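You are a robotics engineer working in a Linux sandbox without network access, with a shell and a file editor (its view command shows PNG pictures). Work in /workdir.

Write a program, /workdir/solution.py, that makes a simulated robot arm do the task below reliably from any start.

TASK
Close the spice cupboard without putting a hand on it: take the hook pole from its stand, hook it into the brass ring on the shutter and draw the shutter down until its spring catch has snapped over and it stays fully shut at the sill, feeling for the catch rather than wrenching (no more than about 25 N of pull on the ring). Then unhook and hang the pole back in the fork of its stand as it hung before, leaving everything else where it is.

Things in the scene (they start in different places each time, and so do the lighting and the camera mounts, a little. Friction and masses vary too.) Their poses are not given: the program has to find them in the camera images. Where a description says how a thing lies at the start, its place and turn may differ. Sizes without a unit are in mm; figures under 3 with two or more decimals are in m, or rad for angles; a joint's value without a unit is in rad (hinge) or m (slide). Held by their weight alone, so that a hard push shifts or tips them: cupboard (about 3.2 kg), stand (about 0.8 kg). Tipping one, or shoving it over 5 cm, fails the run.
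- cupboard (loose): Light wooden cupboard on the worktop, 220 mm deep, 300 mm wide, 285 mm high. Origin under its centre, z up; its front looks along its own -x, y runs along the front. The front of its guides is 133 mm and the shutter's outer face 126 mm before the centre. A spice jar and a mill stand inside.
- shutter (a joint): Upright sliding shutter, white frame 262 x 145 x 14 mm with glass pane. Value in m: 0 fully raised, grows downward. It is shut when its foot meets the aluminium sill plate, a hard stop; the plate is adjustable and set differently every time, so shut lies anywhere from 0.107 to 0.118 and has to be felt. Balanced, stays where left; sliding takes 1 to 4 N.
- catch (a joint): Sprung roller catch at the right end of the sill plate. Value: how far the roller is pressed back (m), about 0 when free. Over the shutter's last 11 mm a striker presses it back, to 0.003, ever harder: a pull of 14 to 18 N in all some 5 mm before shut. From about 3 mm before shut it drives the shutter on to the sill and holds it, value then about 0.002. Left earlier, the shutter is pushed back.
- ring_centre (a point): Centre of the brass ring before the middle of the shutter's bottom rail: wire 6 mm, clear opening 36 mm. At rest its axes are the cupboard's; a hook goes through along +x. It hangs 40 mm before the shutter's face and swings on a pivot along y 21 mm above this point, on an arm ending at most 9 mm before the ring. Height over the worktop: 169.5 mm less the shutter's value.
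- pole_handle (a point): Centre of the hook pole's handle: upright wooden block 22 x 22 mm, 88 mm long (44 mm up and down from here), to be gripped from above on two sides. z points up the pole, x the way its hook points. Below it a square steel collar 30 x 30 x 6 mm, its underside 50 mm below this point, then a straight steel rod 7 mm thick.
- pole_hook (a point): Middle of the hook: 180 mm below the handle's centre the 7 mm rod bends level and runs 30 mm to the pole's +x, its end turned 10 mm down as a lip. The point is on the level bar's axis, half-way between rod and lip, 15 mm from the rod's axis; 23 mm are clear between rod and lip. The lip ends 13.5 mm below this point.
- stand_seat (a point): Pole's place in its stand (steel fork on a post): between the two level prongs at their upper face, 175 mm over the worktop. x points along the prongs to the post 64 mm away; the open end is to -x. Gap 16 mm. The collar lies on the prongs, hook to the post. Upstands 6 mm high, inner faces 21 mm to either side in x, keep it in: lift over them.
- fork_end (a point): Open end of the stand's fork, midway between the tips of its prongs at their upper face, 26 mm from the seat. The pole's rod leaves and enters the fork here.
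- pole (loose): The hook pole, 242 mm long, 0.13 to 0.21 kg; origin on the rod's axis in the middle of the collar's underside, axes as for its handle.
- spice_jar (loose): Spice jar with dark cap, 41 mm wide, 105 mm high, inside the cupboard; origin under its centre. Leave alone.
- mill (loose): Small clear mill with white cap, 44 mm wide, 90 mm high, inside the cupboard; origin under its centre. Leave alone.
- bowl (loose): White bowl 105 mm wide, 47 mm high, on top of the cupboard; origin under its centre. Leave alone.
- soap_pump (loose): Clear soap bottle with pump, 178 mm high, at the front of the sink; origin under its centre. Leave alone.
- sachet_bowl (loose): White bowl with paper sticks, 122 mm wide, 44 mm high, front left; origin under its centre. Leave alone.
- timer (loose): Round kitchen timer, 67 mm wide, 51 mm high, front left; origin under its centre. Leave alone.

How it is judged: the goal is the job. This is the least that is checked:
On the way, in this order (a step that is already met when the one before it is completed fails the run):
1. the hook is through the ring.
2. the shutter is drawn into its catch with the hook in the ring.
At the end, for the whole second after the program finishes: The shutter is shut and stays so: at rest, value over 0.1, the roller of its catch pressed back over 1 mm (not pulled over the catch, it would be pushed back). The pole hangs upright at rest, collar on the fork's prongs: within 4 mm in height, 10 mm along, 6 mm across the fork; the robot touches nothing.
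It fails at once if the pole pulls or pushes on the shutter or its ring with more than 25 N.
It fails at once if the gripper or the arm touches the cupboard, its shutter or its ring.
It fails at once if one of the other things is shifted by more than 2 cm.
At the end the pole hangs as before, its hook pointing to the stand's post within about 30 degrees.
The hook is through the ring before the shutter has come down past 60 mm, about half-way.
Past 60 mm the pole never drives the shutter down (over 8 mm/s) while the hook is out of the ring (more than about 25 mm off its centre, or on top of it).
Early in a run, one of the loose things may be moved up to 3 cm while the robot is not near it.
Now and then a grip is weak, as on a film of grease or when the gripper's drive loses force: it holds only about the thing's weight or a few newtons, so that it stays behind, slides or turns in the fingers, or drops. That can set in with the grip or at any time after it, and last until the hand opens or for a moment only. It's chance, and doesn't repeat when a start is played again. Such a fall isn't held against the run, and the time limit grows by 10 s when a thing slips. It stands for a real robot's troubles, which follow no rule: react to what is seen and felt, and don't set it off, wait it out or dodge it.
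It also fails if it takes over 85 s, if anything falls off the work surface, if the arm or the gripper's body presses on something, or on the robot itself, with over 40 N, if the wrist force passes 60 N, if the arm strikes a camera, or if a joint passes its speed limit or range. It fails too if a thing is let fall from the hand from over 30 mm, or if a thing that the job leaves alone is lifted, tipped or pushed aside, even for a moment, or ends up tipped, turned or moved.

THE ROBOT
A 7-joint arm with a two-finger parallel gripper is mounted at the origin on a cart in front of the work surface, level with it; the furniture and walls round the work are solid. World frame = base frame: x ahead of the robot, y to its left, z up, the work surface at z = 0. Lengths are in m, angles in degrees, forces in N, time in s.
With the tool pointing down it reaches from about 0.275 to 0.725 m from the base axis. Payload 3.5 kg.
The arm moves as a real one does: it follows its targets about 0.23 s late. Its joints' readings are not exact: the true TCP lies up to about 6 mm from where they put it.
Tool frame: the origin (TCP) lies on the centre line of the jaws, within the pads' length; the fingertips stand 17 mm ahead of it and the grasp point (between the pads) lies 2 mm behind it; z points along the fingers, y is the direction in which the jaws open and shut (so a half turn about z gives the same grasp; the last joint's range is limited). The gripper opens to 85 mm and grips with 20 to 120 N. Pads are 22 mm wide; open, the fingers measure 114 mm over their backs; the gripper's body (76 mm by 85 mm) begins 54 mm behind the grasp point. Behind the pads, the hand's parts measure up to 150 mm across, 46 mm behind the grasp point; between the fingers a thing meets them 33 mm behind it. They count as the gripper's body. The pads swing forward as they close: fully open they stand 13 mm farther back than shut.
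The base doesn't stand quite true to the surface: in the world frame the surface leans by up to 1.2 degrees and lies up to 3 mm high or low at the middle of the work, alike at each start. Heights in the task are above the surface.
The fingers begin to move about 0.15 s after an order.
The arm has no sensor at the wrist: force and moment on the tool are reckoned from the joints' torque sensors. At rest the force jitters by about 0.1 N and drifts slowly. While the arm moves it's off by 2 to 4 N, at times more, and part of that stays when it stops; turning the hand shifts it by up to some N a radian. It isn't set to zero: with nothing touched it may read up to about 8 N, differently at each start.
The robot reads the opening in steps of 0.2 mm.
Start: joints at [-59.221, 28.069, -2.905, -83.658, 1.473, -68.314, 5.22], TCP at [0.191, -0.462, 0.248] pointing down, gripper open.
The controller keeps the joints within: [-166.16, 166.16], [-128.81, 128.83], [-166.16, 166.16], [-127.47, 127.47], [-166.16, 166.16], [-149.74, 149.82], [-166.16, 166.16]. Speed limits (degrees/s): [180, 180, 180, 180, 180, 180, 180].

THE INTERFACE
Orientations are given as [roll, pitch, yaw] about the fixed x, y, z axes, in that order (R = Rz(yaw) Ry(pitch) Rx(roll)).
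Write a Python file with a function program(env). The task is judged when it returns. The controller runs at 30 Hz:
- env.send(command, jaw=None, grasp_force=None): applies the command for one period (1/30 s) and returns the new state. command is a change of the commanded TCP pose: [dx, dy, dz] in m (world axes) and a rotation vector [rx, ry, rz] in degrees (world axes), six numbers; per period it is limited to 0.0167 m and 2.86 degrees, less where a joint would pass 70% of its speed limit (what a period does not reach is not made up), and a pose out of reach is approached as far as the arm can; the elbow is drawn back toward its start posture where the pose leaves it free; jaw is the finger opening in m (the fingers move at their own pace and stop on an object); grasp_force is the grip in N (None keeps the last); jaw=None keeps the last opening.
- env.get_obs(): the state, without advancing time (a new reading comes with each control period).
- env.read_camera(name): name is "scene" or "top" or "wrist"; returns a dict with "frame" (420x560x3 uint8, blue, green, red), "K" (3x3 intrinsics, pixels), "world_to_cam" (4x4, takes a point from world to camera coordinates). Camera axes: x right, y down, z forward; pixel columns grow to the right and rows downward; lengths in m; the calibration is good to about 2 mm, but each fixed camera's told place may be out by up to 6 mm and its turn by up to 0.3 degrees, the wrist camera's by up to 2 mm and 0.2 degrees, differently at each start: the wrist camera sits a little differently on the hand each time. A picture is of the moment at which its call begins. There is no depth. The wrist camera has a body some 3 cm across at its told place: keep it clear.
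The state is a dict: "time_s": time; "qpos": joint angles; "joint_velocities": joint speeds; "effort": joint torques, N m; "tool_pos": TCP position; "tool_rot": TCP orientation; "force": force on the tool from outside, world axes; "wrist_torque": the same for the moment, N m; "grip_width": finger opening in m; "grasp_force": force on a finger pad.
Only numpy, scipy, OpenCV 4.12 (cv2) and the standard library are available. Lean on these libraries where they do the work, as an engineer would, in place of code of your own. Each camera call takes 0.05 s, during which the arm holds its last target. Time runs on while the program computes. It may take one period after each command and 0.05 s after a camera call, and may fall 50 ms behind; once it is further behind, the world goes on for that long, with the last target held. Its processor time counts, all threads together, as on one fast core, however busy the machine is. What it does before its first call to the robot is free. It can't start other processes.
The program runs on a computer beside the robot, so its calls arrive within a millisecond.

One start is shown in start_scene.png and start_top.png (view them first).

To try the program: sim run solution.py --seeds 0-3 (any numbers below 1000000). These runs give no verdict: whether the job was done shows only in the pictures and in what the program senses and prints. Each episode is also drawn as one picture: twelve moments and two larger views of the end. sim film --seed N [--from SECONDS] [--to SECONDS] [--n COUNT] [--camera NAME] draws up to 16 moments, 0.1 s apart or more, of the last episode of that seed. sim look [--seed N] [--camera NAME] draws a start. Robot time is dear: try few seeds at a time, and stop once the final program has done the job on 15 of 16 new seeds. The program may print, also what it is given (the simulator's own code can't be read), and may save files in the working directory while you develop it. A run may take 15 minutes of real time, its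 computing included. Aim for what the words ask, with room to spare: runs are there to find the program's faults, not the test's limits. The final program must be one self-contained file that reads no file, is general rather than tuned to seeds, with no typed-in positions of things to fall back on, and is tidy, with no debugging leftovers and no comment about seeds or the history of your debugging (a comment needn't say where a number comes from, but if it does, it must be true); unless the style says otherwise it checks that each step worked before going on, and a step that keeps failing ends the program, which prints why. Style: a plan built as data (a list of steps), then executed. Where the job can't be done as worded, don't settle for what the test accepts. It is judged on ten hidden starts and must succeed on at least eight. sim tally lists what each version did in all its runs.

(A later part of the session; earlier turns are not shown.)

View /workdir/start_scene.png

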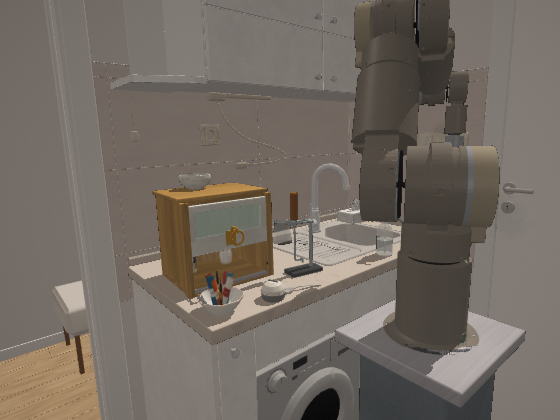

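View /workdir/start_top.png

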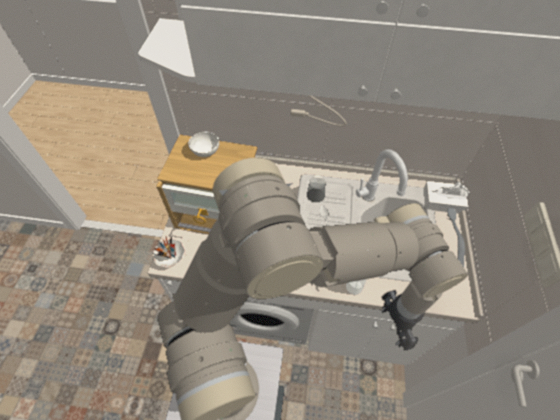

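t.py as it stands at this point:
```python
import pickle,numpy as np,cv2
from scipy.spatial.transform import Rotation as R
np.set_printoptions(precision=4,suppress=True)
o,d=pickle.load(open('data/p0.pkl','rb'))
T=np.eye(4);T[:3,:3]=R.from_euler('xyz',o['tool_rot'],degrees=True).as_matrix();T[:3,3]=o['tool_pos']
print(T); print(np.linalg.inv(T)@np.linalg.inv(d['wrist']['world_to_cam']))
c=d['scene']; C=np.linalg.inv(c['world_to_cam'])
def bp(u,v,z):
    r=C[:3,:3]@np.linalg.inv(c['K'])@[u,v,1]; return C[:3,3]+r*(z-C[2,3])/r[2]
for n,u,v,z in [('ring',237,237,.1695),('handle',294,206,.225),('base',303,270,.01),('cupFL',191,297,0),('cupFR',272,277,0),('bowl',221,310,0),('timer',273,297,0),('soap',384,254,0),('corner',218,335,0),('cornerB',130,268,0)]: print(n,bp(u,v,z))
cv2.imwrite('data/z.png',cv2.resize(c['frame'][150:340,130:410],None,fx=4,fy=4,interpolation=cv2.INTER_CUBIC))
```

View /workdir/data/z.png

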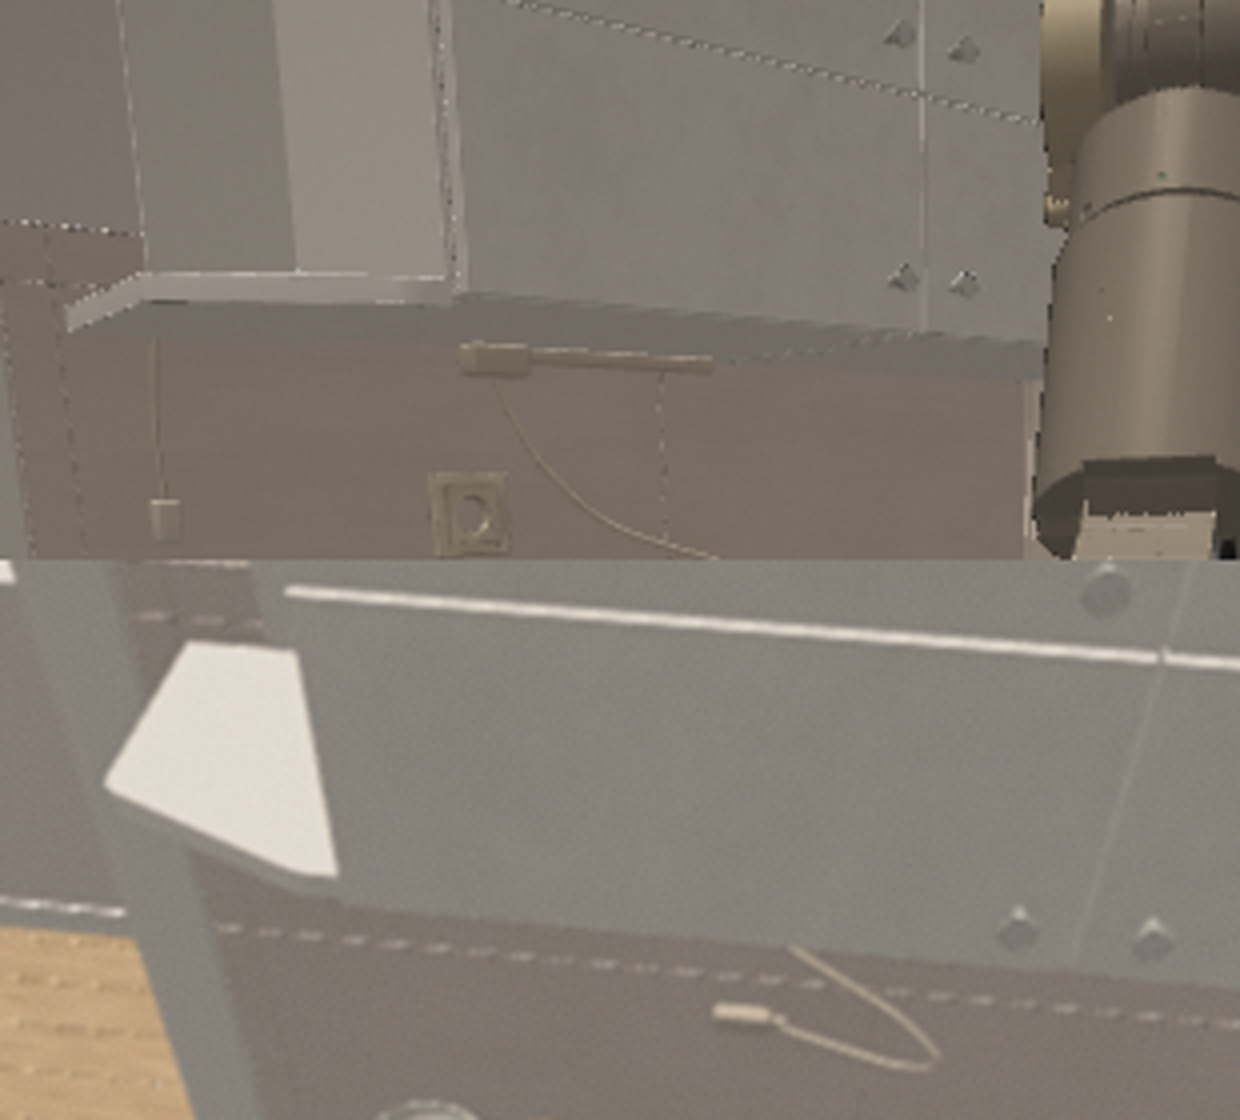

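```bash
cd /workdir; cat > probe1.py <<'E'
import numpy as np, cv2, pickle, time
from scipy.spatial.transform import Rotation as R
np.set_printoptions(precision=4,suppress=True)
def down(yaw,tilt=0,toward=0):
    ax=np.array([np.sin(np.radians(toward)),-np.cos(np.radians(toward)),0])
    return R.from_rotvec(ax*tilt,degrees=True)*R.from_euler('xyz',[180,0,yaw],degrees=True)
def program(env):
    log=[];shots=[]
    o=env.get_obs()
    tag="%d"%(abs(o['force'][0])*1e4)
    st={'p':o['tool_pos'].copy(),'r':R.from_euler('xyz',o['tool_rot'],degrees=True)}
    def send(c,**k):
        o=env.send(c,**k); log.append((o,st['p'].copy(),st['r'].as_quat())); return o
    def move(p,r,v=0.25,w=50):
        p=np.array(p);dp=p-st['p'];dr=(r*st['r'].inv()).as_rotvec(degrees=True)
        n=int(30*max(1.5*np.linalg.norm(dp)/v,1.5*np.linalg.norm(dr)/w,0.4))
        s=np.linspace(0,1,n+1);s=s*s*(3-2*s)
        for d in np.diff(s):
            st['p']=st['p']+dp*d;st['r']=R.from_rotvec(dr*d,degrees=True)*st['r']
            send(np.r_[dp*d,dr*d])
    def shot(names=('wrist',)):
        for i in range(18):o=send(np.zeros(6))
        print(round(o['time_s'],2),o['tool_pos'],o['tool_pos']-st['p'],o['qpos'].round(0),o['force'])
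        shots.append((o,{n:env.read_camera(n) for n in names}))
    shot(('scene','top'))
    move([0.25,-0.40,0.36],down(-70))
    move([0.42,-0.08,0.36],down(-90));shot(('wrist','top','scene'))
    move([0.42,0.06,0.34],down(-90));shot()
    move([0.40,0.12,0.34],down(-60,20,40));shot()
    move([0.40,0.2,0.33],down(0,25,0));shot()
    move([0.40,0.2,0.34],down(0));shot(('wrist','top','scene'))
    move([0.38,0.08,0.34],down(0,20,0));shot()
    pickle.dump((log,shots),open(f"/workdir/data/p1_{tag}.pkl","wb"));print(tag)
E
sim run probe1.py --seeds 0-1; ls data pics
```

```text
seed 0: ran (14.37 s)
  peaks (forces smoothed over 0.04 s; joint_speed as a share of its limit): {'wrist_N': 1.29, 'joint_speed': 0.32}
  printed:
    0.6 [ 0.1906 -0.4591  0.2461] [-0. -0.  0.] [-59.  28.  -3. -84.   2. -68.   5.] [ 2.519   3.1043 -5.8641]
    4.3 [ 0.4201 -0.0834  0.3623] [ 0.0001 -0.0034  0.0023] [ -5.  13.   2. -85.  -1. -82.  87.] [ 4.5219  2.6809 -6.7258]
    5.88 [0.4201 0.056  0.3421] [ 0.0001 -0.004   0.0021] [ 14.  13.   2. -89.  -1. -79. 106.] [ 5.4541  2.0544 -7.0072]
    7.6 [0.3994 0.1166 0.3417] [-0.0006 -0.0034  0.0017] [  24.    0.   -6. -105.    8.  -57.   75.] [ 2.7869  4.1785 -4.9373]
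    10.18 [0.4002 0.1967 0.3321] [ 0.0002 -0.0033  0.0021] [  52.    2.   -5. -114.  -24.  -48.   61.] [-5.0574 -0.9341 -8.2759]
    11.57 [0.4    0.198  0.3422] [-0.     -0.002   0.0022] [ 36.  17.  -3. -83.   1. -79.  33.] [-7.0204  0.1285 -8.4959]
    13.02 [0.3805 0.0773 0.3422] [ 0.0005 -0.0027  0.0022] [  45.   -3.  -15. -112.  -13.  -54.   36.] [-4.3367  1.269  -8.3264]
    27011
seed 1: ran (14.37 s)
  peaks (forces smoothed over 0.04 s; joint_speed as a share of its limit): {'wrist_N': 1.29, 'joint_speed': 0.32}
  printed:
    0.6 [ 0.1906 -0.4591  0.2461] [-0. -0.  0.] [-59.  28.  -3. -84.   2. -68.   5.] [-0.0514 -4.4942 -1.4196]
    4.3 [ 0.4201 -0.0834  0.3623] [ 0.0001 -0.0034  0.0023] [ -5.  13.   2. -85.  -1. -82.  87.] [-2.5719 -4.0956 -1.8363]
    5.88 [0.4201 0.056  0.3421] [ 0.0001 -0.004   0.0021] [ 14.  13.   2. -89.  -1. -79. 106.] [-2.3598 -5.4255 -0.8856]
    7.6 [0.3994 0.1166 0.3417] [-0.0006 -0.0034  0.0017] [  24.    0.   -6. -105.    8.  -57.   75.] [-0.7507 -4.8524 -0.8352]
    10.18 [0.4002 0.1967 0.3321] [ 0.0002 -0.0033  0.0021] [  52.    2.   -5. -114.  -24.  -48.   61.] [0.1036 1.3512 1.0091]
    11.57 [0.4    0.198  0.3422] [-0.     -0.002   0.0022] [ 36.  17.  -3. -83.   1. -79.  33.] [ 3.7094  0.8101 -2.3994]
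    13.02 [0.3805 0.0773 0.3422] [ 0.0005 -0.0027  0.0022] [  45.   -3.  -15. -112.  -13.  -54.   36.] [0.3622 3.1043 1.0825]
    858
seed 0 drawn, picture: /workdir/pics/film_3_0.png
seed 1 drawn, picture: /workdir/pics/film_3_1.png
2 run
data:
p0.pkl
p0_scene.png
p0_top.png
p0_wrist.png
p1_27011.pkl
p1_858.pkl
z.png

pics:
film_3_0.png
film_3_1.png
look_1.png
look_10.png
look_11.png
look_12.png
look_2.png
look_3.png
look_4.png
look_5.png
look_6.png
look_7.png
look_8.png
look_9.png
```

```bash
cd /workdir; python3 - <<'E'
import cv2,numpy as np,pickle
for t in('27011','858'):
    log,sh=pickle.load(open(f'data/p1_{t}.pkl','rb'))
    w=[s[1]['wrist']['frame'] for s in sh[1:]]
    cv2.imwrite(f'data/w{t}.png',np.vstack([np.hstack(w[:3]),np.hstack(w[3:6]),np.hstack([sh[1][1]['top']['frame'],sh[5][1]['top']['frame'],sh[5][1]['scene']['frame']])]))
E
```

View /workdir/data/w27011.png

View /workdir/data/w858.png

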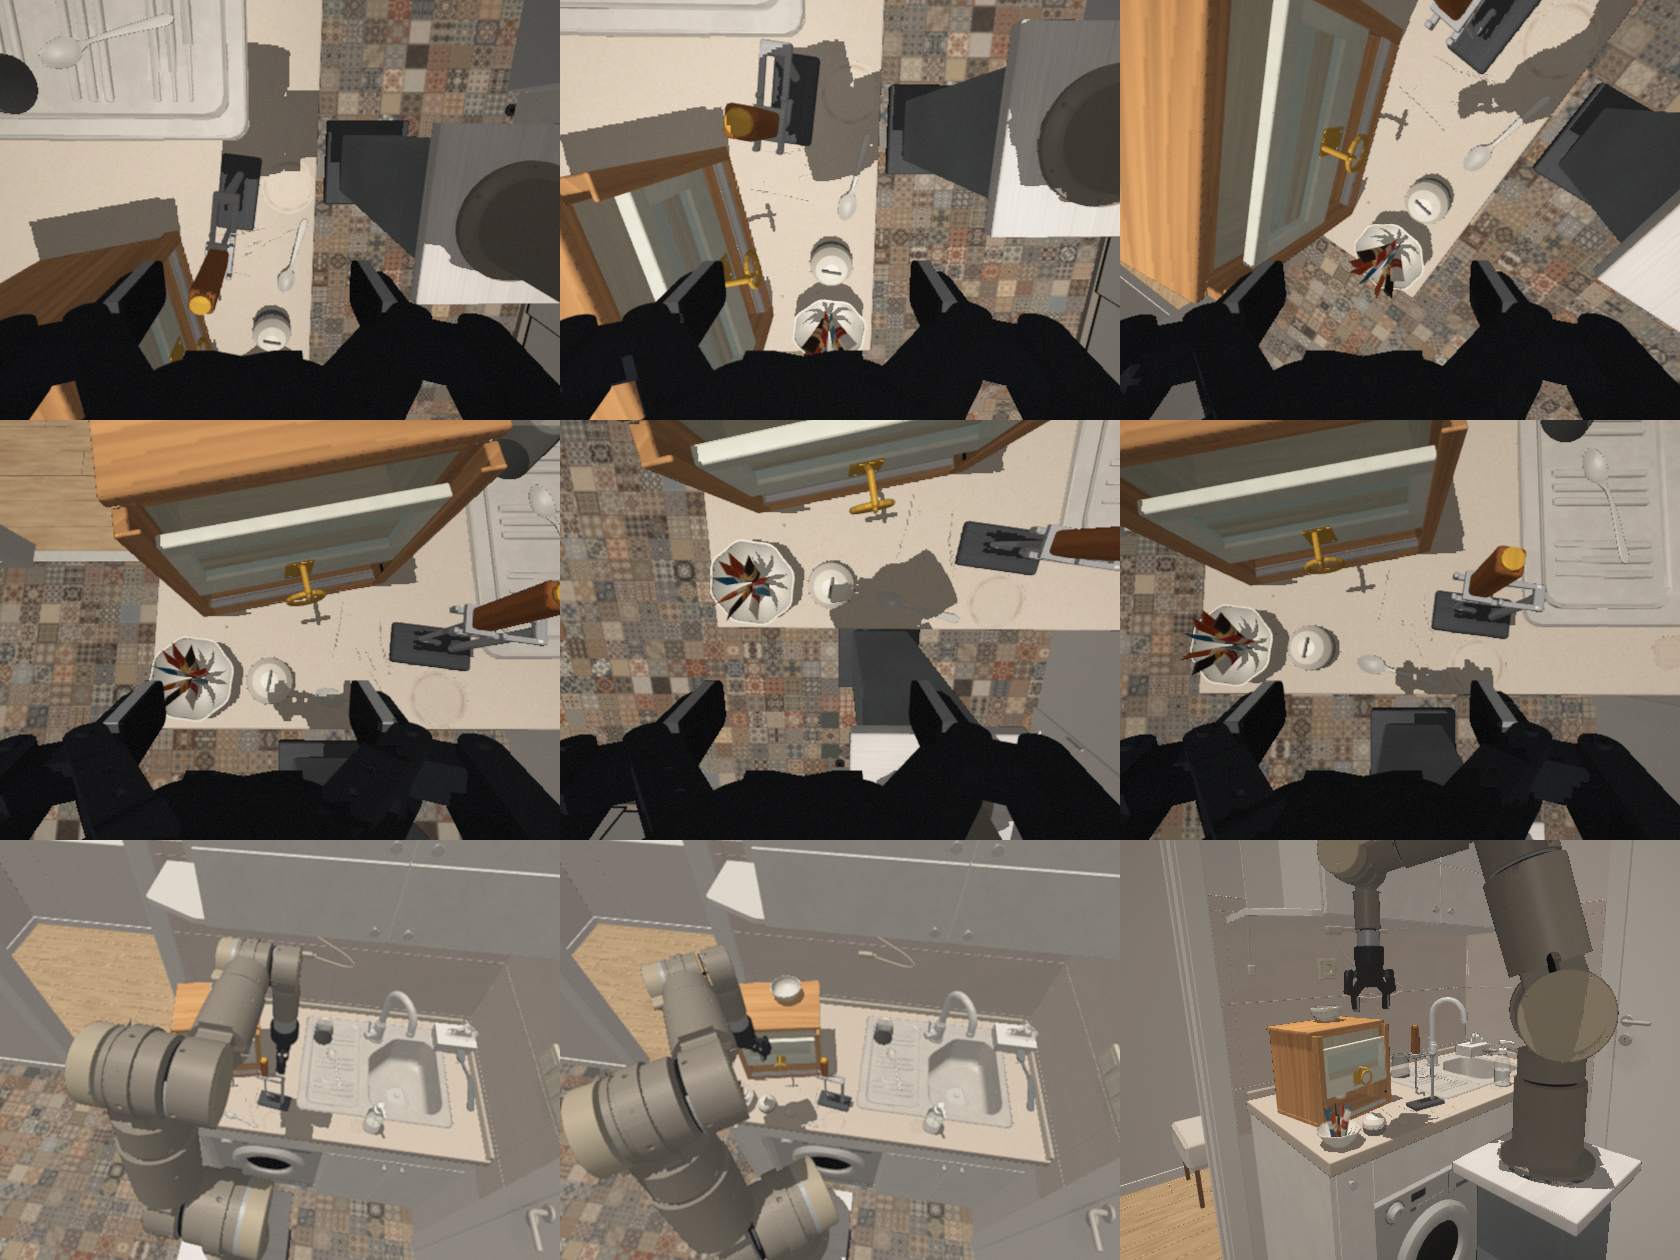

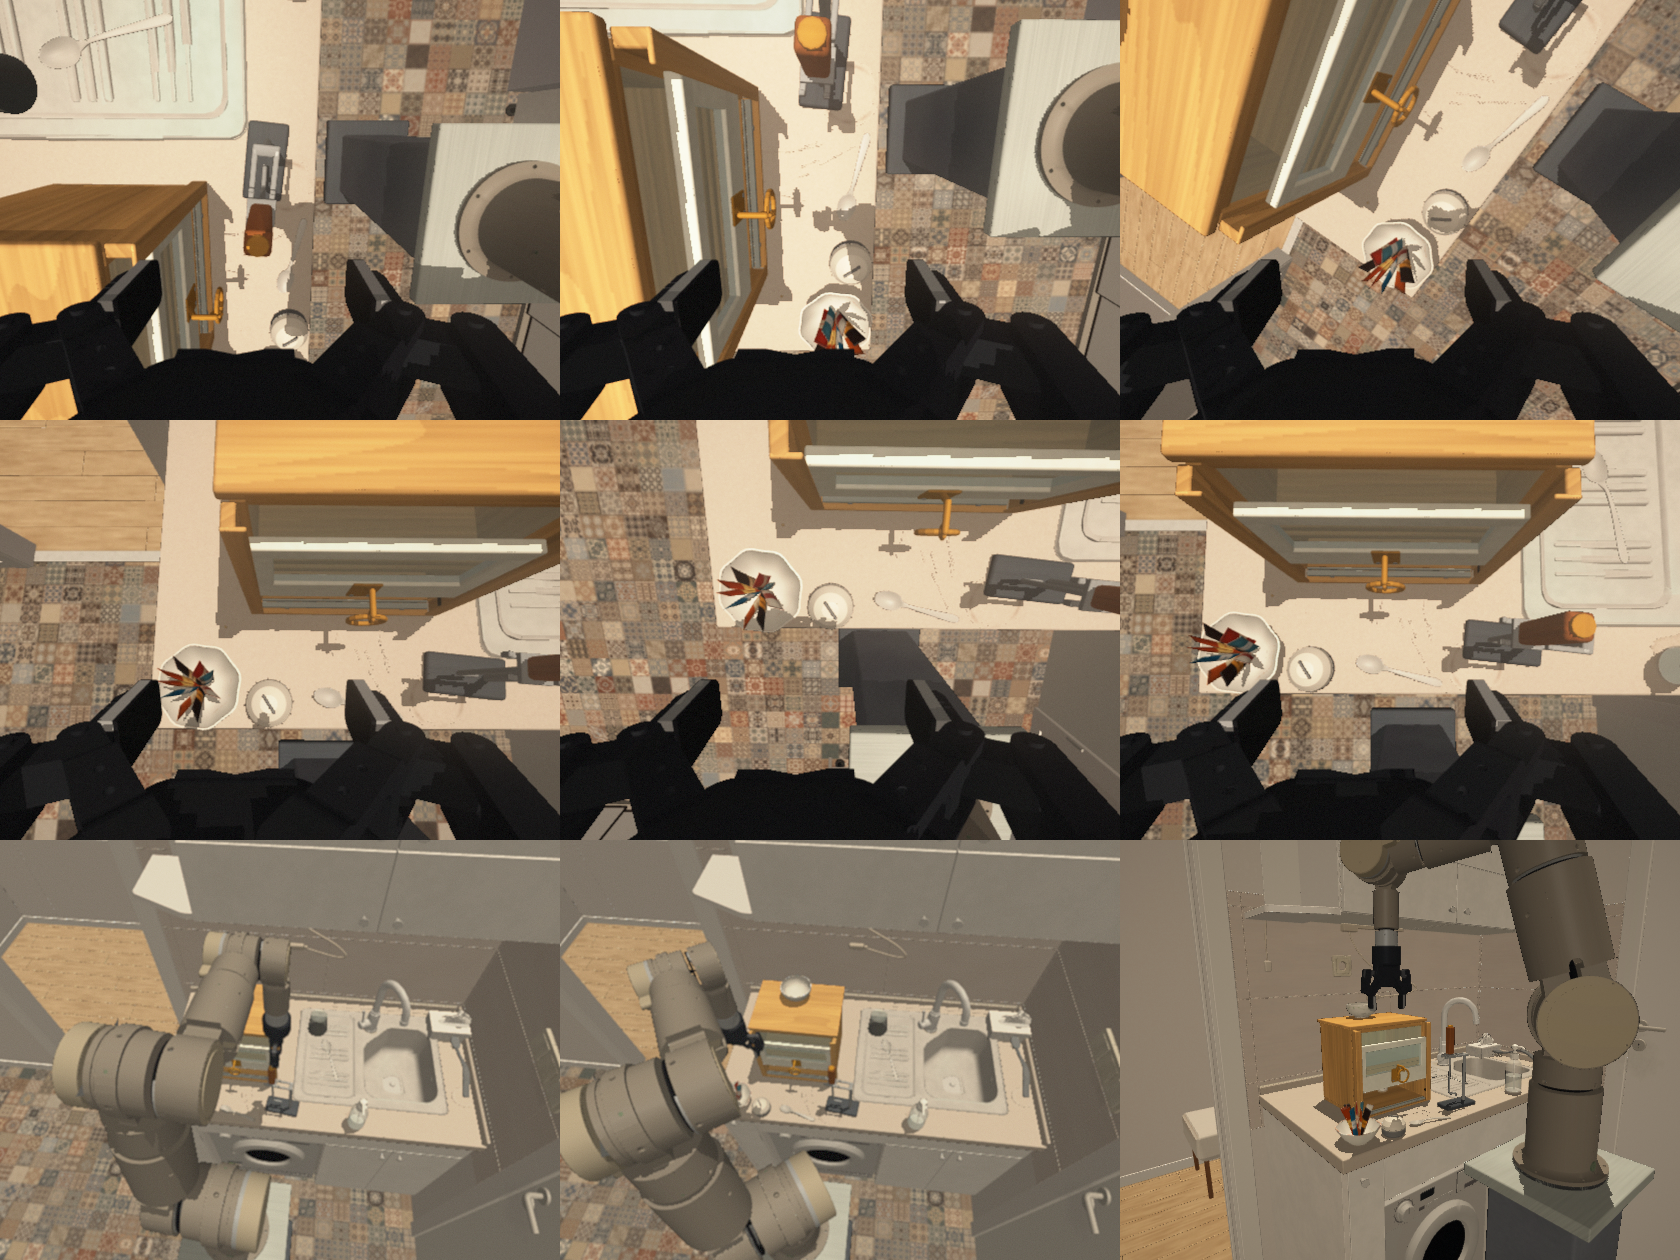

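```bash
cd /workdir; python3 - <<'E'
import cv2,numpy as np,pickle
a=cv2.imread('data/w27011.png');b=cv2.imread('data/w858.png')
def c(im,x,y,s=140):return cv2.resize(im[y:y+s,x:x+s],(560,560),interpolation=cv2.INTER_CUBIC)
cv2.imwrite('data/z.png',np.vstack([np.hstack([c(a,710,25),c(a,1420,520),c(a,385,530,175)]),np.hstack([c(a,160,150,170),c(b,190,115,150),c(b,760,0)]),np.hstack([c(a,1290,100,100),c(a,255,535,100),c(b,1340,75,100)])]))
E
```

View /workdir/data/z.png

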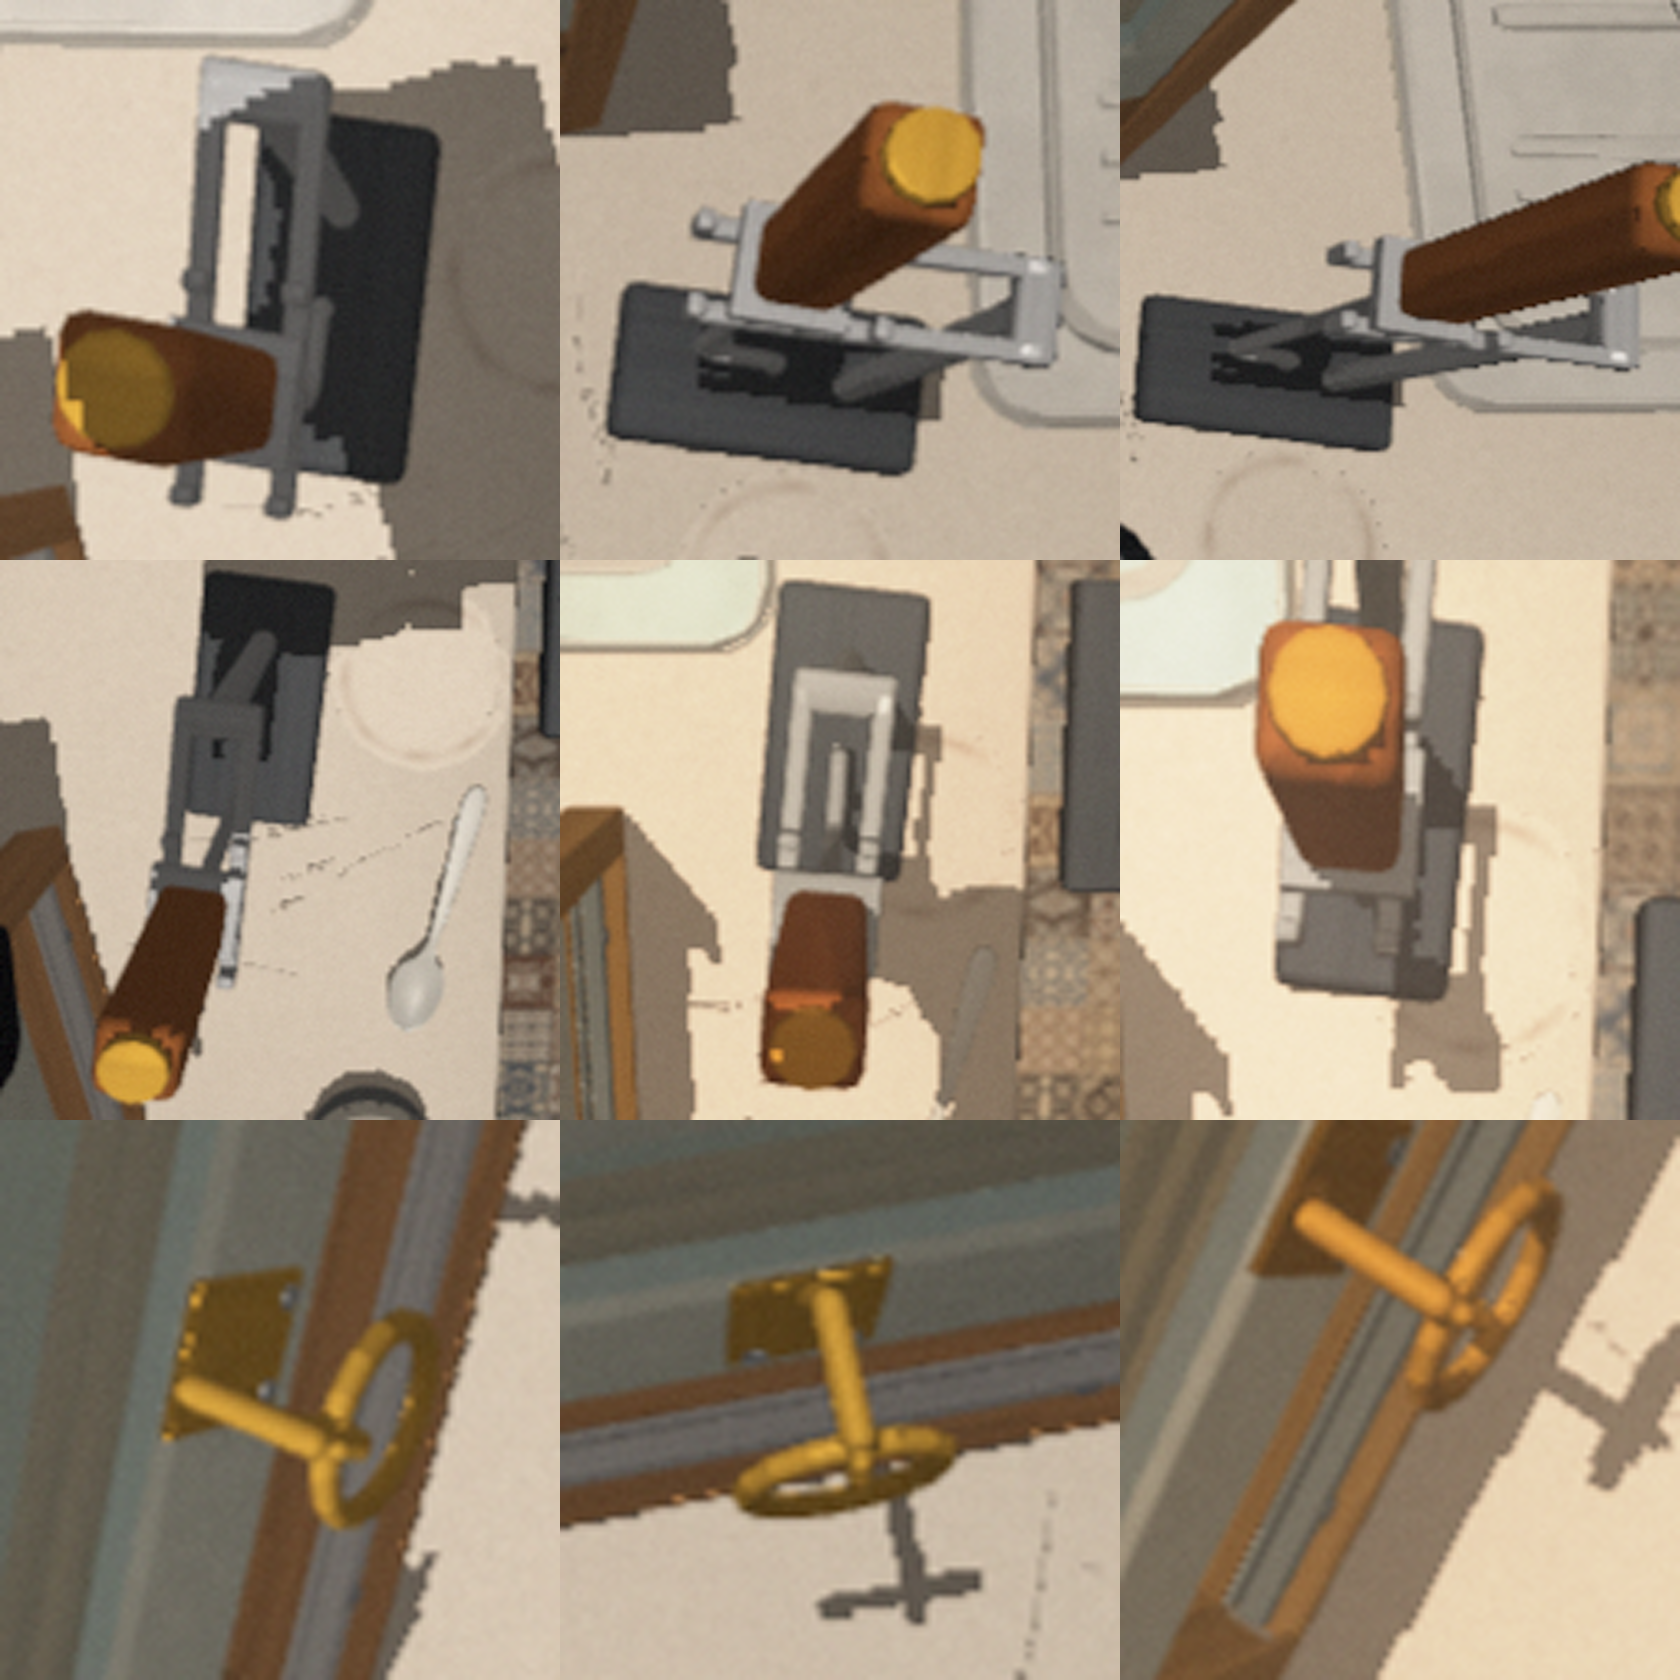

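```bash
cd /workdir; python3 - <<'E'
import cv2,numpy as np,pickle
np.set_printoptions(precision=4,suppress=True,linewidth=150)
def maps(im):
    l=np.log(im.astype(np.float32)+6)
    return l[...,2]-l[...,0],l[...,2]-l[...,1]
rows=[]
for s in (1,5,8,11,12):
    im=cv2.imread(f'pics/look_{s}.png')[160:320,150:370]
    rb,rg=maps(im)
    g=lambda m:cv2.applyColorMap(np.clip(m*255,0,255).astype(np.uint8),cv2.COLORMAP_TURBO)
    rows.append(np.hstack([im,g(rb/2.2),g(rg),g((rb-2*rg+.5)/2)]))
A=cv2.resize(np.vstack(rows),None,fx=1.27,fy=1.27)
rows=[]
for t in('27011','858'):
    log,sh=pickle.load(open(f'data/p1_{t}.pkl','rb'))
    for k in (6,):
        im=sh[k][1]['wrist']['frame'][:300];rb,rg=maps(im)
        rows.append(np.hstack([g(rb/2.2),g((rb-2*rg+.5)/2)]))
B=np.vstack(rows)
cv2.imwrite('data/z.png',np.vstack([A,B[:,:A.shape[1]]]))
E
```

View /workdir/data/z.png

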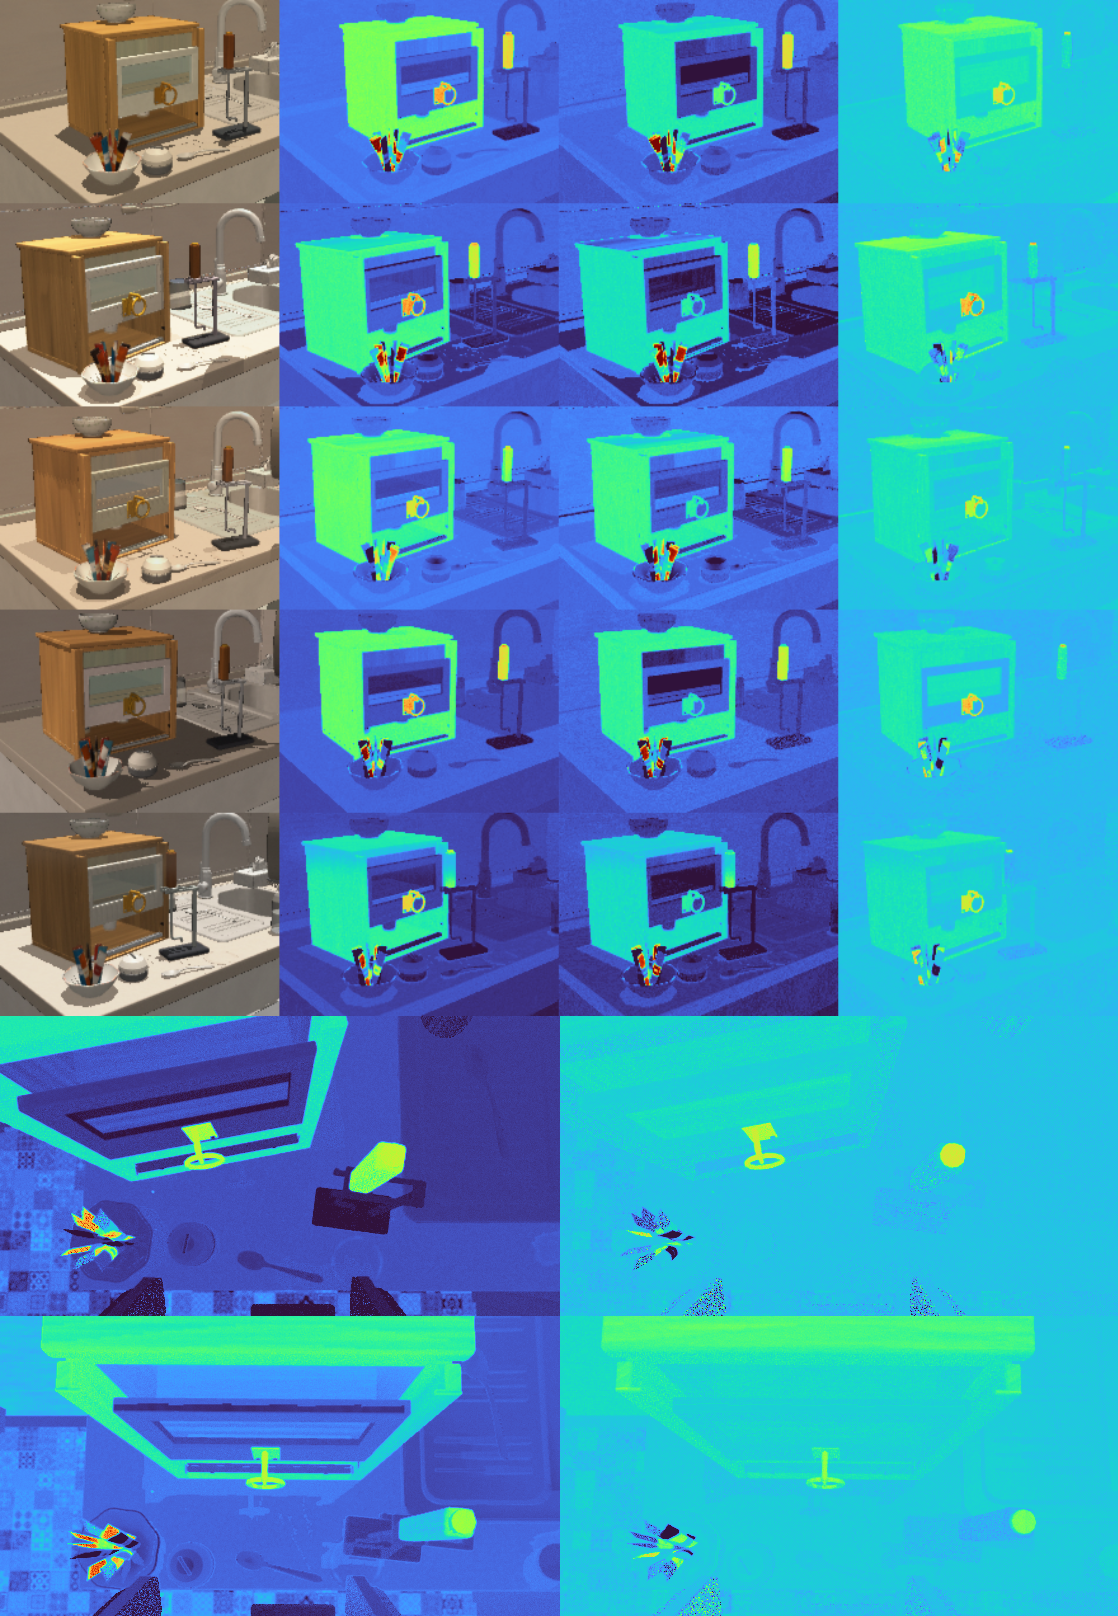

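```bash
cd /workdir; cat > t.py <<'E'
import cv2,numpy as np,pickle
np.set_printoptions(precision=1,suppress=True,linewidth=150)
log,sh=pickle.load(open(f'data/p1_27011.pkl','rb'))
V=[s[1].get('wrist') for s in sh]
def ray(k,u,v):
    c=V[k];C=np.linalg.inv(c['world_to_cam']);r=C[:3,:3]@np.linalg.inv(c['K'])@[u,v,1];return C[:3,3],r/np.linalg.norm(r)
def tri(*obs):
    A=np.zeros((3,3));b=np.zeros(3)
    for o in obs:
        c,r=ray(*o);M=np.eye(3)-np.outer(r,r);A+=M;b+=M@c
    return np.linalg.solve(A,b)*1e3
def bp(o,z):
    c,r=ray(*o);return (c+r*(z/1e3-c[2])/r[2])*1e3
p1=lambda x,y:(2,150+x/4-.4,25+y/4-.4)
p2=lambda x,y:(6,300+(x-560)/4-.4,100+y/4-.4)
p3=lambda x,y:(4,385+(x-1120)/3.2-.35,110+y/3.2-.35)
p4=lambda x,y:(1,160+x/3.294-.35,150+(y-560)/3.294-.35)
cap=tri(p1(117,390),p2(933,155),p4(133,1070));print('cap',cap)
a=tri(p1(200,55),p2(1062,258),p4(177,697));b=tri(p1(333,75),p2(1055,362),p4(264,703));print('fork back',a,b)
c=tri(p1(183,497),p2(700,215));d=tri(p1(281,510),p2(697,300));print('tips',c,d)
e=tri(p1(441,128),p2(912,475),p4(336,587));f=tri(p1(402,485),p2(606,438),p4(309,825));g=bp(p2(625,282),e[2]);h=bp(p4(203,570),e[2]);print('base',e,f,g,h)
o=(c+d)/2;x=(a+b)/2-o;x[2]=0;x/=np.linalg.norm(x);Rm=np.array([x,np.cross([0,0,1],x),[0,0,1]]);o=o+x*23.5;o[2]=0
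for n,p in dict(cap=cap,a=a,b=b,c=c,d=d,e=e,f=f,g=g,h=h).items():print(n,Rm@(p-o))
im=np.hstack([V[4]['frame'][:230],V[6]['frame'][:230]]);im=np.vstack([im[:,:560],im[:,560:]])
cv2.imwrite('data/z.png',cv2.resize(im,None,fx=3,fy=3,interpolation=cv2.INTER_CUBIC))
E
python3 t.py
```

View /workdir/data/z.png

```text
cap [469.9 -13.9 272. ]
fork back [475.6 -85.6 172.2] [448.1 -82.9 170.2]
tips [484.5   8.4 178.1] [460.9  11.  185.2]
base [ 431.1 -105.6    6.5] [446.6  13.4   4.1] [504.9   4.7   6.5] [ 494.9 -113.5    6.5]
cap [  0.3  -0.1 272. ]
a [ 70.8  13.8 172.2]
b [ 71.3 -13.8 170.2]
c [-23.6  11.9 178.1]
d [-23.4 -11.9 185.2]
e [ 95.8 -28.1   6.5]
f [-24.2 -26.3   4.1]
g [-22.3  32.5   6.5]
h [96.4 36.2  6.5]
```

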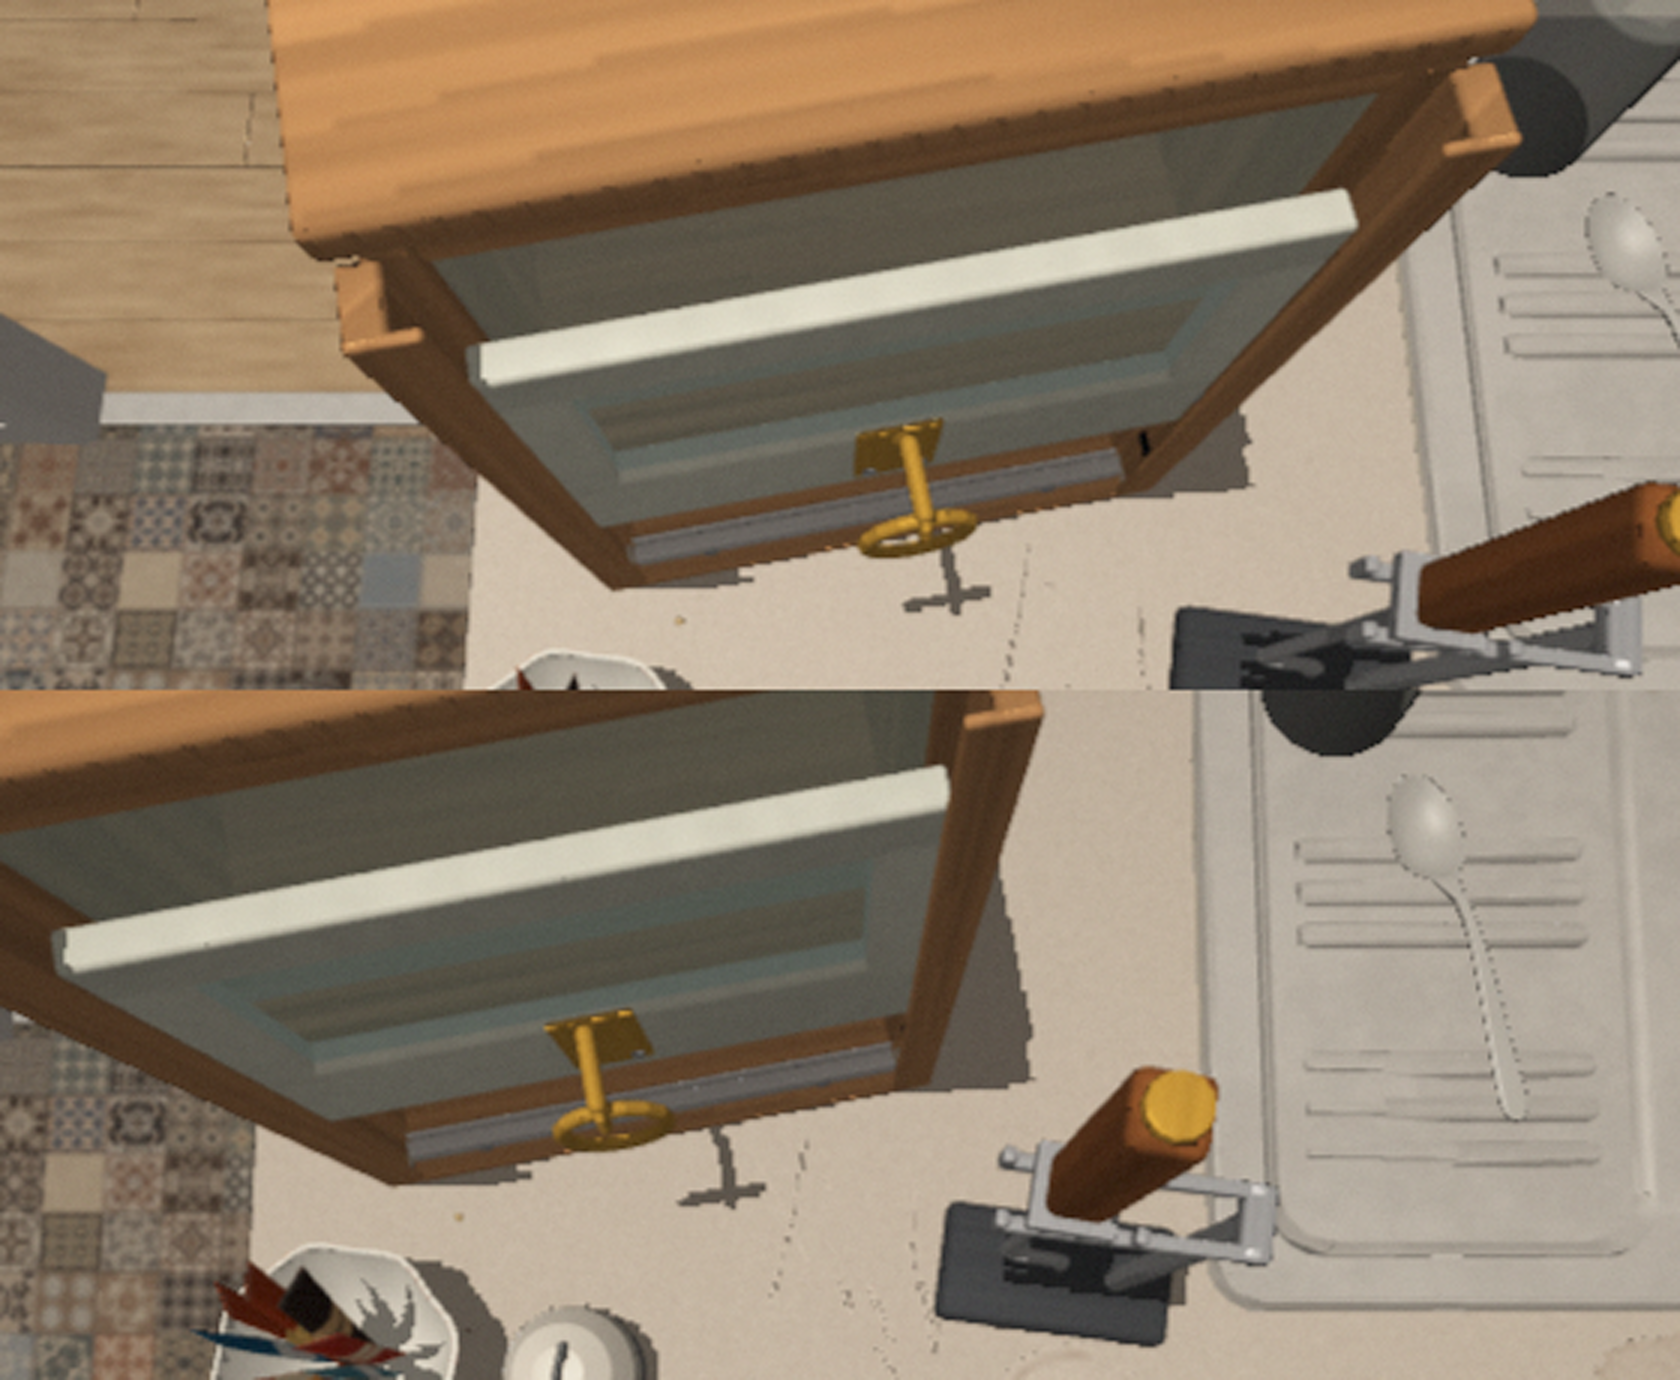

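```bash
cd /workdir; head -12 t.py > t2.py; cat >> t2.py <<'E'
    c,r=ray(*o);return (c+r*(z/1e3-c[2])/r[2])*1e3
A=lambda x,y:(4,x/3-.33,y/3-.33)
B=lambda x,y:(6,x/3-.33,(y-690)/3-.33)
P=dict(shL=tri(A(487,387),B(73,972)),shR=tri(A(1358,225),B(949,801)),shRb=tri(A(1345,188),B(945,765)),shbotL=tri(A(597,526),B(333,1120)),
gR=tri(A(1521,140),B(1042,714)),gRi=tri(A(1446,156),B(965,730)),footL=tri(A(613,590),B(392,1186)),footR=tri(A(1138,493),B(928,1087)),
ring=tri(A(918,532),B(612,1126)),piv=tri(A(925,522),B(598,1110)),armroot=tri(A(906,432),B(583,1027)),plTL=tri(A(855,431),B(543,1024)),plTR=tri(A(943,418),B(634,1008)),plBR=tri(A(933,458),B(655,1054)))
P['gL']=bp(A(343,354),P['gR'][2]);P['gLb']=bp(A(335,268),P['gR'][2]);P['topL']=bp(A(293,238),285);P['topR']=bp(A(1535,12),285);P['topL2']=bp(A(270,0),285)
y=P['shL']-P['shR'];y[2]=0;y/=np.linalg.norm(y);Rm=np.array([np.cross(y,[0,0,1]),y,[0,0,1]]);o=(P['shL']+P['shR'])/2+Rm[0]*126;o[2]=0
print(o,Rm)
for n,p in P.items():print(n,Rm@(p-o))
E
sed -n 10,14p t2.py; python3 t2.py
```

```text
        c,r=ray(*o);M=np.eye(3)-np.outer(r,r);A+=M;b+=M@c
    return np.linalg.solve(A,b)*1e3
def bp(o,z):
    c,r=ray(*o);return (c+r*(z/1e3-c[2])/r[2])*1e3
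A=lambda x,y:(4,x/3-.33,y/3-.33)
[669.7 182.9   0. ] [[ 1.   0.2 -0. ]
 [-0.2  1.   0. ]
 [ 0.   0.   1. ]]
shL [-126.  128.  228.]
shR [-126.  -128.   231.5]
shRb [-112.1 -130.2  227.9]
shbotL [-121.1  132.8   78.6]
gR [-133.2 -144.6  270.8]
gRi [-133.7 -125.2  270.5]
footL [-129.8  145.4   -1.3]
footR [-123.7 -150.8  -26.9]
ring [-165.4    1.3  129.9]
piv [-167.6    1.4  153.1]
armroot [-133.8    1.4  152.6]
plTL [-124.9   18.4  141.3]
plTR [-124.5  -16.5  138.4]
plBR [-126.2  -16.7   98.1]
gL [-135.   147.7  270.8]
gLb [-112.4  147.3  270.8]
topL [-113.5  149.4  285. ]
topR [-110.7 -144.4  285. ]
topL2 [-50.3 149.1 285. ]
```

```bash
cd /workdir; cat > kin.py <<'E'
import numpy as np,pickle
from scipy.spatial.transform import Rotation as R
from scipy.optimize import least_squares
np.set_printoptions(precision=4,suppress=True,linewidth=150)
log,sh=pickle.load(open('data/p1_27011.pkl','rb'))
O=[l[0] for l in log[::4]]
Q=np.radians([o['qpos'] for o in O]);P=np.array([o['tool_pos'] for o in O]);Rt=R.from_euler('xyz',[o['tool_rot'] for o in O],degrees=True)
import itertools
def chain(Q,sg):
    r=R.identity(len(Q));out=[]
    for i in range(7):
        r=r*R.from_rotvec(np.outer(Q[:,i]*sg[i],[0,0,1] if i%2==0 else [0,1,0]));out.append(r)
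    return out
best=[]
for sg in itertools.product([1,-1],repeat=7):
    d=chain(Q,sg)[-1].inv()*Rt;best.append(((d*d[0].inv()).magnitude().max(),sg))
best.sort();print(best[:3]);sg=best[0][1]
c=chain(Q,sg);print((c[-1].inv()*Rt)[0].as_matrix())
cols=[np.tile([0,0,1.],(len(Q),1)),c[0].apply([0,1,0]),c[1].apply([0,0,1]),c[2].apply([0,1,0]),c[2].apply([1,0,0]),c[3].apply([1,0,0]),c[3].apply([0,0,1]),c[4].apply([0,1,0]),c[5].apply([1,0,0]),c[5].apply([0,0,1])]
A=np.stack(cols,-1).reshape(-1,len(cols));x,res,*_=np.linalg.lstsq(A,P.ravel(),rcond=None);print(x,np.abs(A@x-P.ravel()).max())
for l in log[15:140:3]:print(round(l[0]['time_s'],2),l[0]['tool_pos']-l[1],l[0]['force'],l[0]['wrist_torque'])
E
python3 kin.py
```

```text
[(np.float64(1.2045272075234108e-15), (1, 1, 1, -1, 1, -1, 1)), (np.float64(0.438792800463492), (1, 1, -1, -1, 1, -1, 1)), (np.float64(0.709555578107313), (1, -1, -1, 1, -1, 1, 1))]
[[-1. -0. -0.]
 [ 0. -1.  0.]
 [-0.  0.  1.]]
[ 0.3447  0.1194  0.4167 -0.0993  0.      0.      0.3311 -0.0761  0.      0.3441] 6.106226635438361e-16
0.53 [-0. -0.  0.] [ 2.4988  3.2177 -5.8199] [ 0.483  -0.158   0.1339]
0.73 [-0.0003 -0.0003 -0.0005] [ 2.5932  3.218  -5.9348] [ 0.4986 -0.1699  0.1263]
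0.83 [-0.0041 -0.0041 -0.0078] [ 2.6331  3.1806 -5.7982] [ 0.5138 -0.1867  0.1343]
0.93 [-0.0109 -0.0103 -0.02  ] [ 2.0607  2.559  -7.5369] [ 0.4074 -0.1014  0.1197]
1.03 [-0.0159 -0.0169 -0.0303] [ 2.5112  3.4932 -7.4856] [ 0.5754 -0.1263  0.167 ]
1.13 [-0.0197 -0.022  -0.0369] [ 1.8833  3.7051 -8.5263] [0.606  0.0475 0.1819]
1.23 [-0.0219 -0.0243 -0.0397] [ 2.5175  2.4478 -8.0897] [ 0.3848 -0.0876  0.104 ]
1.33 [-0.0214 -0.0239 -0.0378] [ 1.3534  3.4175 -6.7321] [0.5578 0.0616 0.1668]
1.43 [-0.0174 -0.0205 -0.0309] [ 2.0998  4.3394 -6.9655] [0.7284 0.0101 0.1892]
1.53 [-0.0111 -0.0144 -0.0187] [ 1.3547  3.6676 -6.309 ] [0.5643 0.1264 0.1541]
1.63 [-0.0059 -0.0103 -0.0065] [ 3.3834  3.9325 -6.6517] [ 0.6251 -0.1854  0.1548]
1.73 [-0.0058 -0.0125 -0.0012] [ 2.6806  3.847  -7.7225] [ 0.6441 -0.0735  0.1803]
1.83 [-0.0082 -0.018   0.0004] [ 2.6452  3.3902 -7.8958] [ 0.5796 -0.1212  0.1534]
1.93 [-0.0103 -0.0245  0.0018] [ 3.0252  3.034  -7.0332] [ 0.5598 -0.1644  0.1568]
2.03 [-0.0136 -0.0294  0.0018] [ 2.2886  4.0644 -7.849 ] [ 0.6985 -0.0335  0.1892]
2.13 [-0.0167 -0.035   0.0022] [ 1.9817  3.3862 -8.5023] [0.599  0.0347 0.1759]
2.23 [-0.0191 -0.0398  0.0025] [ 0.7422  3.1998 -7.119 ] [0.5687 0.1897 0.1568]
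2.33 [-0.021  -0.0438  0.0026] [ 2.5169  2.6673 -7.5298] [ 0.4766 -0.0857  0.1369]
2.43 [-0.0224 -0.0467  0.0027] [ 2.1572  2.9189 -6.0874] [ 0.5454 -0.1089  0.1452]
2.53 [-0.0241 -0.0493  0.0029] [ 2.3552  2.4692 -6.0888] [ 0.4551 -0.1338  0.1322]
2.63 [-0.0255 -0.0513  0.0031] [ 3.888   2.1954 -6.9628] [ 0.4217 -0.3573  0.1291]
2.73 [-0.0256 -0.0519  0.0031] [ 3.0697  1.8748 -7.5353] [ 0.3805 -0.1844  0.1053]
2.83 [-0.0255 -0.0518  0.0032] [ 3.4101  2.3151 -6.5527] [ 0.45   -0.2833  0.1318]
2.93 [-0.025  -0.0509  0.0032] [ 4.945   3.4749 -6.6799] [ 0.6552 -0.5348  0.1963]
3.03 [-0.024  -0.0491  0.0032] [ 5.006  2.953 -7.463] [ 0.5702 -0.5018  0.1765]
3.13 [-0.0225 -0.0464  0.0032] [ 4.1535  0.9795 -7.3138] [ 0.2316 -0.3881  0.0682]
3.23 [-0.0206 -0.0429  0.0031] [ 4.6719  2.0602 -6.1435] [ 0.4244 -0.5042  0.1383]
3.33 [-0.0192 -0.0383  0.0031] [ 3.7969  2.9233 -6.7629] [ 0.5609 -0.3588  0.1611]
3.43 [-0.0165 -0.033   0.0034] [ 3.2602  2.2535 -7.651 ] [ 0.4704 -0.204   0.1331]
3.53 [-0.0133 -0.0268  0.0034] [ 3.7702  3.8908 -6.9986] [ 0.745 -0.305  0.207]
3.63 [-0.0097 -0.0198  0.0033] [ 4.7957  1.2121 -7.9342] [ 0.3067 -0.457   0.0927]
3.73 [-0.0058 -0.0122  0.0032] [ 4.7794  2.8222 -8.1084] [ 0.5688 -0.4416  0.1793]
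3.83 [-0.0026 -0.0068  0.003 ] [ 4.6281  1.5505 -6.67  ] [ 0.3643 -0.4947  0.1225]
3.93 [-0.0007 -0.004   0.0025] [ 4.0032  2.4587 -6.7035] [ 0.5044 -0.3736  0.145 ]
4.03 [-0.0003 -0.0041  0.0024] [ 3.7064  2.4886 -6.4056] [ 0.5535 -0.3696  0.1675]
4.13 [-0.0001 -0.0041  0.0025] [ 4.0502  2.2969 -6.3624] [ 0.5357 -0.3981  0.1814]
4.23 [ 0.0001 -0.0036  0.0023] [ 4.3417  2.7344 -6.5203] [ 0.5916 -0.448   0.1815]
4.48 [ 0.0002 -0.0038  0.0023] [ 4.2164  2.5911 -6.9262] [ 0.5585 -0.4204  0.1805]
4.58 [ 0.0002 -0.0126  0.0036] [ 4.3686  2.2219 -6.8036] [ 0.5177 -0.433   0.1607]
4.68 [ 0.0004 -0.0273  0.006 ] [ 3.8662  1.4678 -6.7401] [ 0.4639 -0.3829  0.1678]
4.78 [ 0.0011 -0.0412  0.0074] [ 4.7065  1.0105 -6.9246] [ 0.3481 -0.4858  0.1417]
4.88 [ 0.0004 -0.0514  0.0085] [ 4.7741  1.1423 -6.7037] [ 0.4042 -0.5495  0.1696]
```

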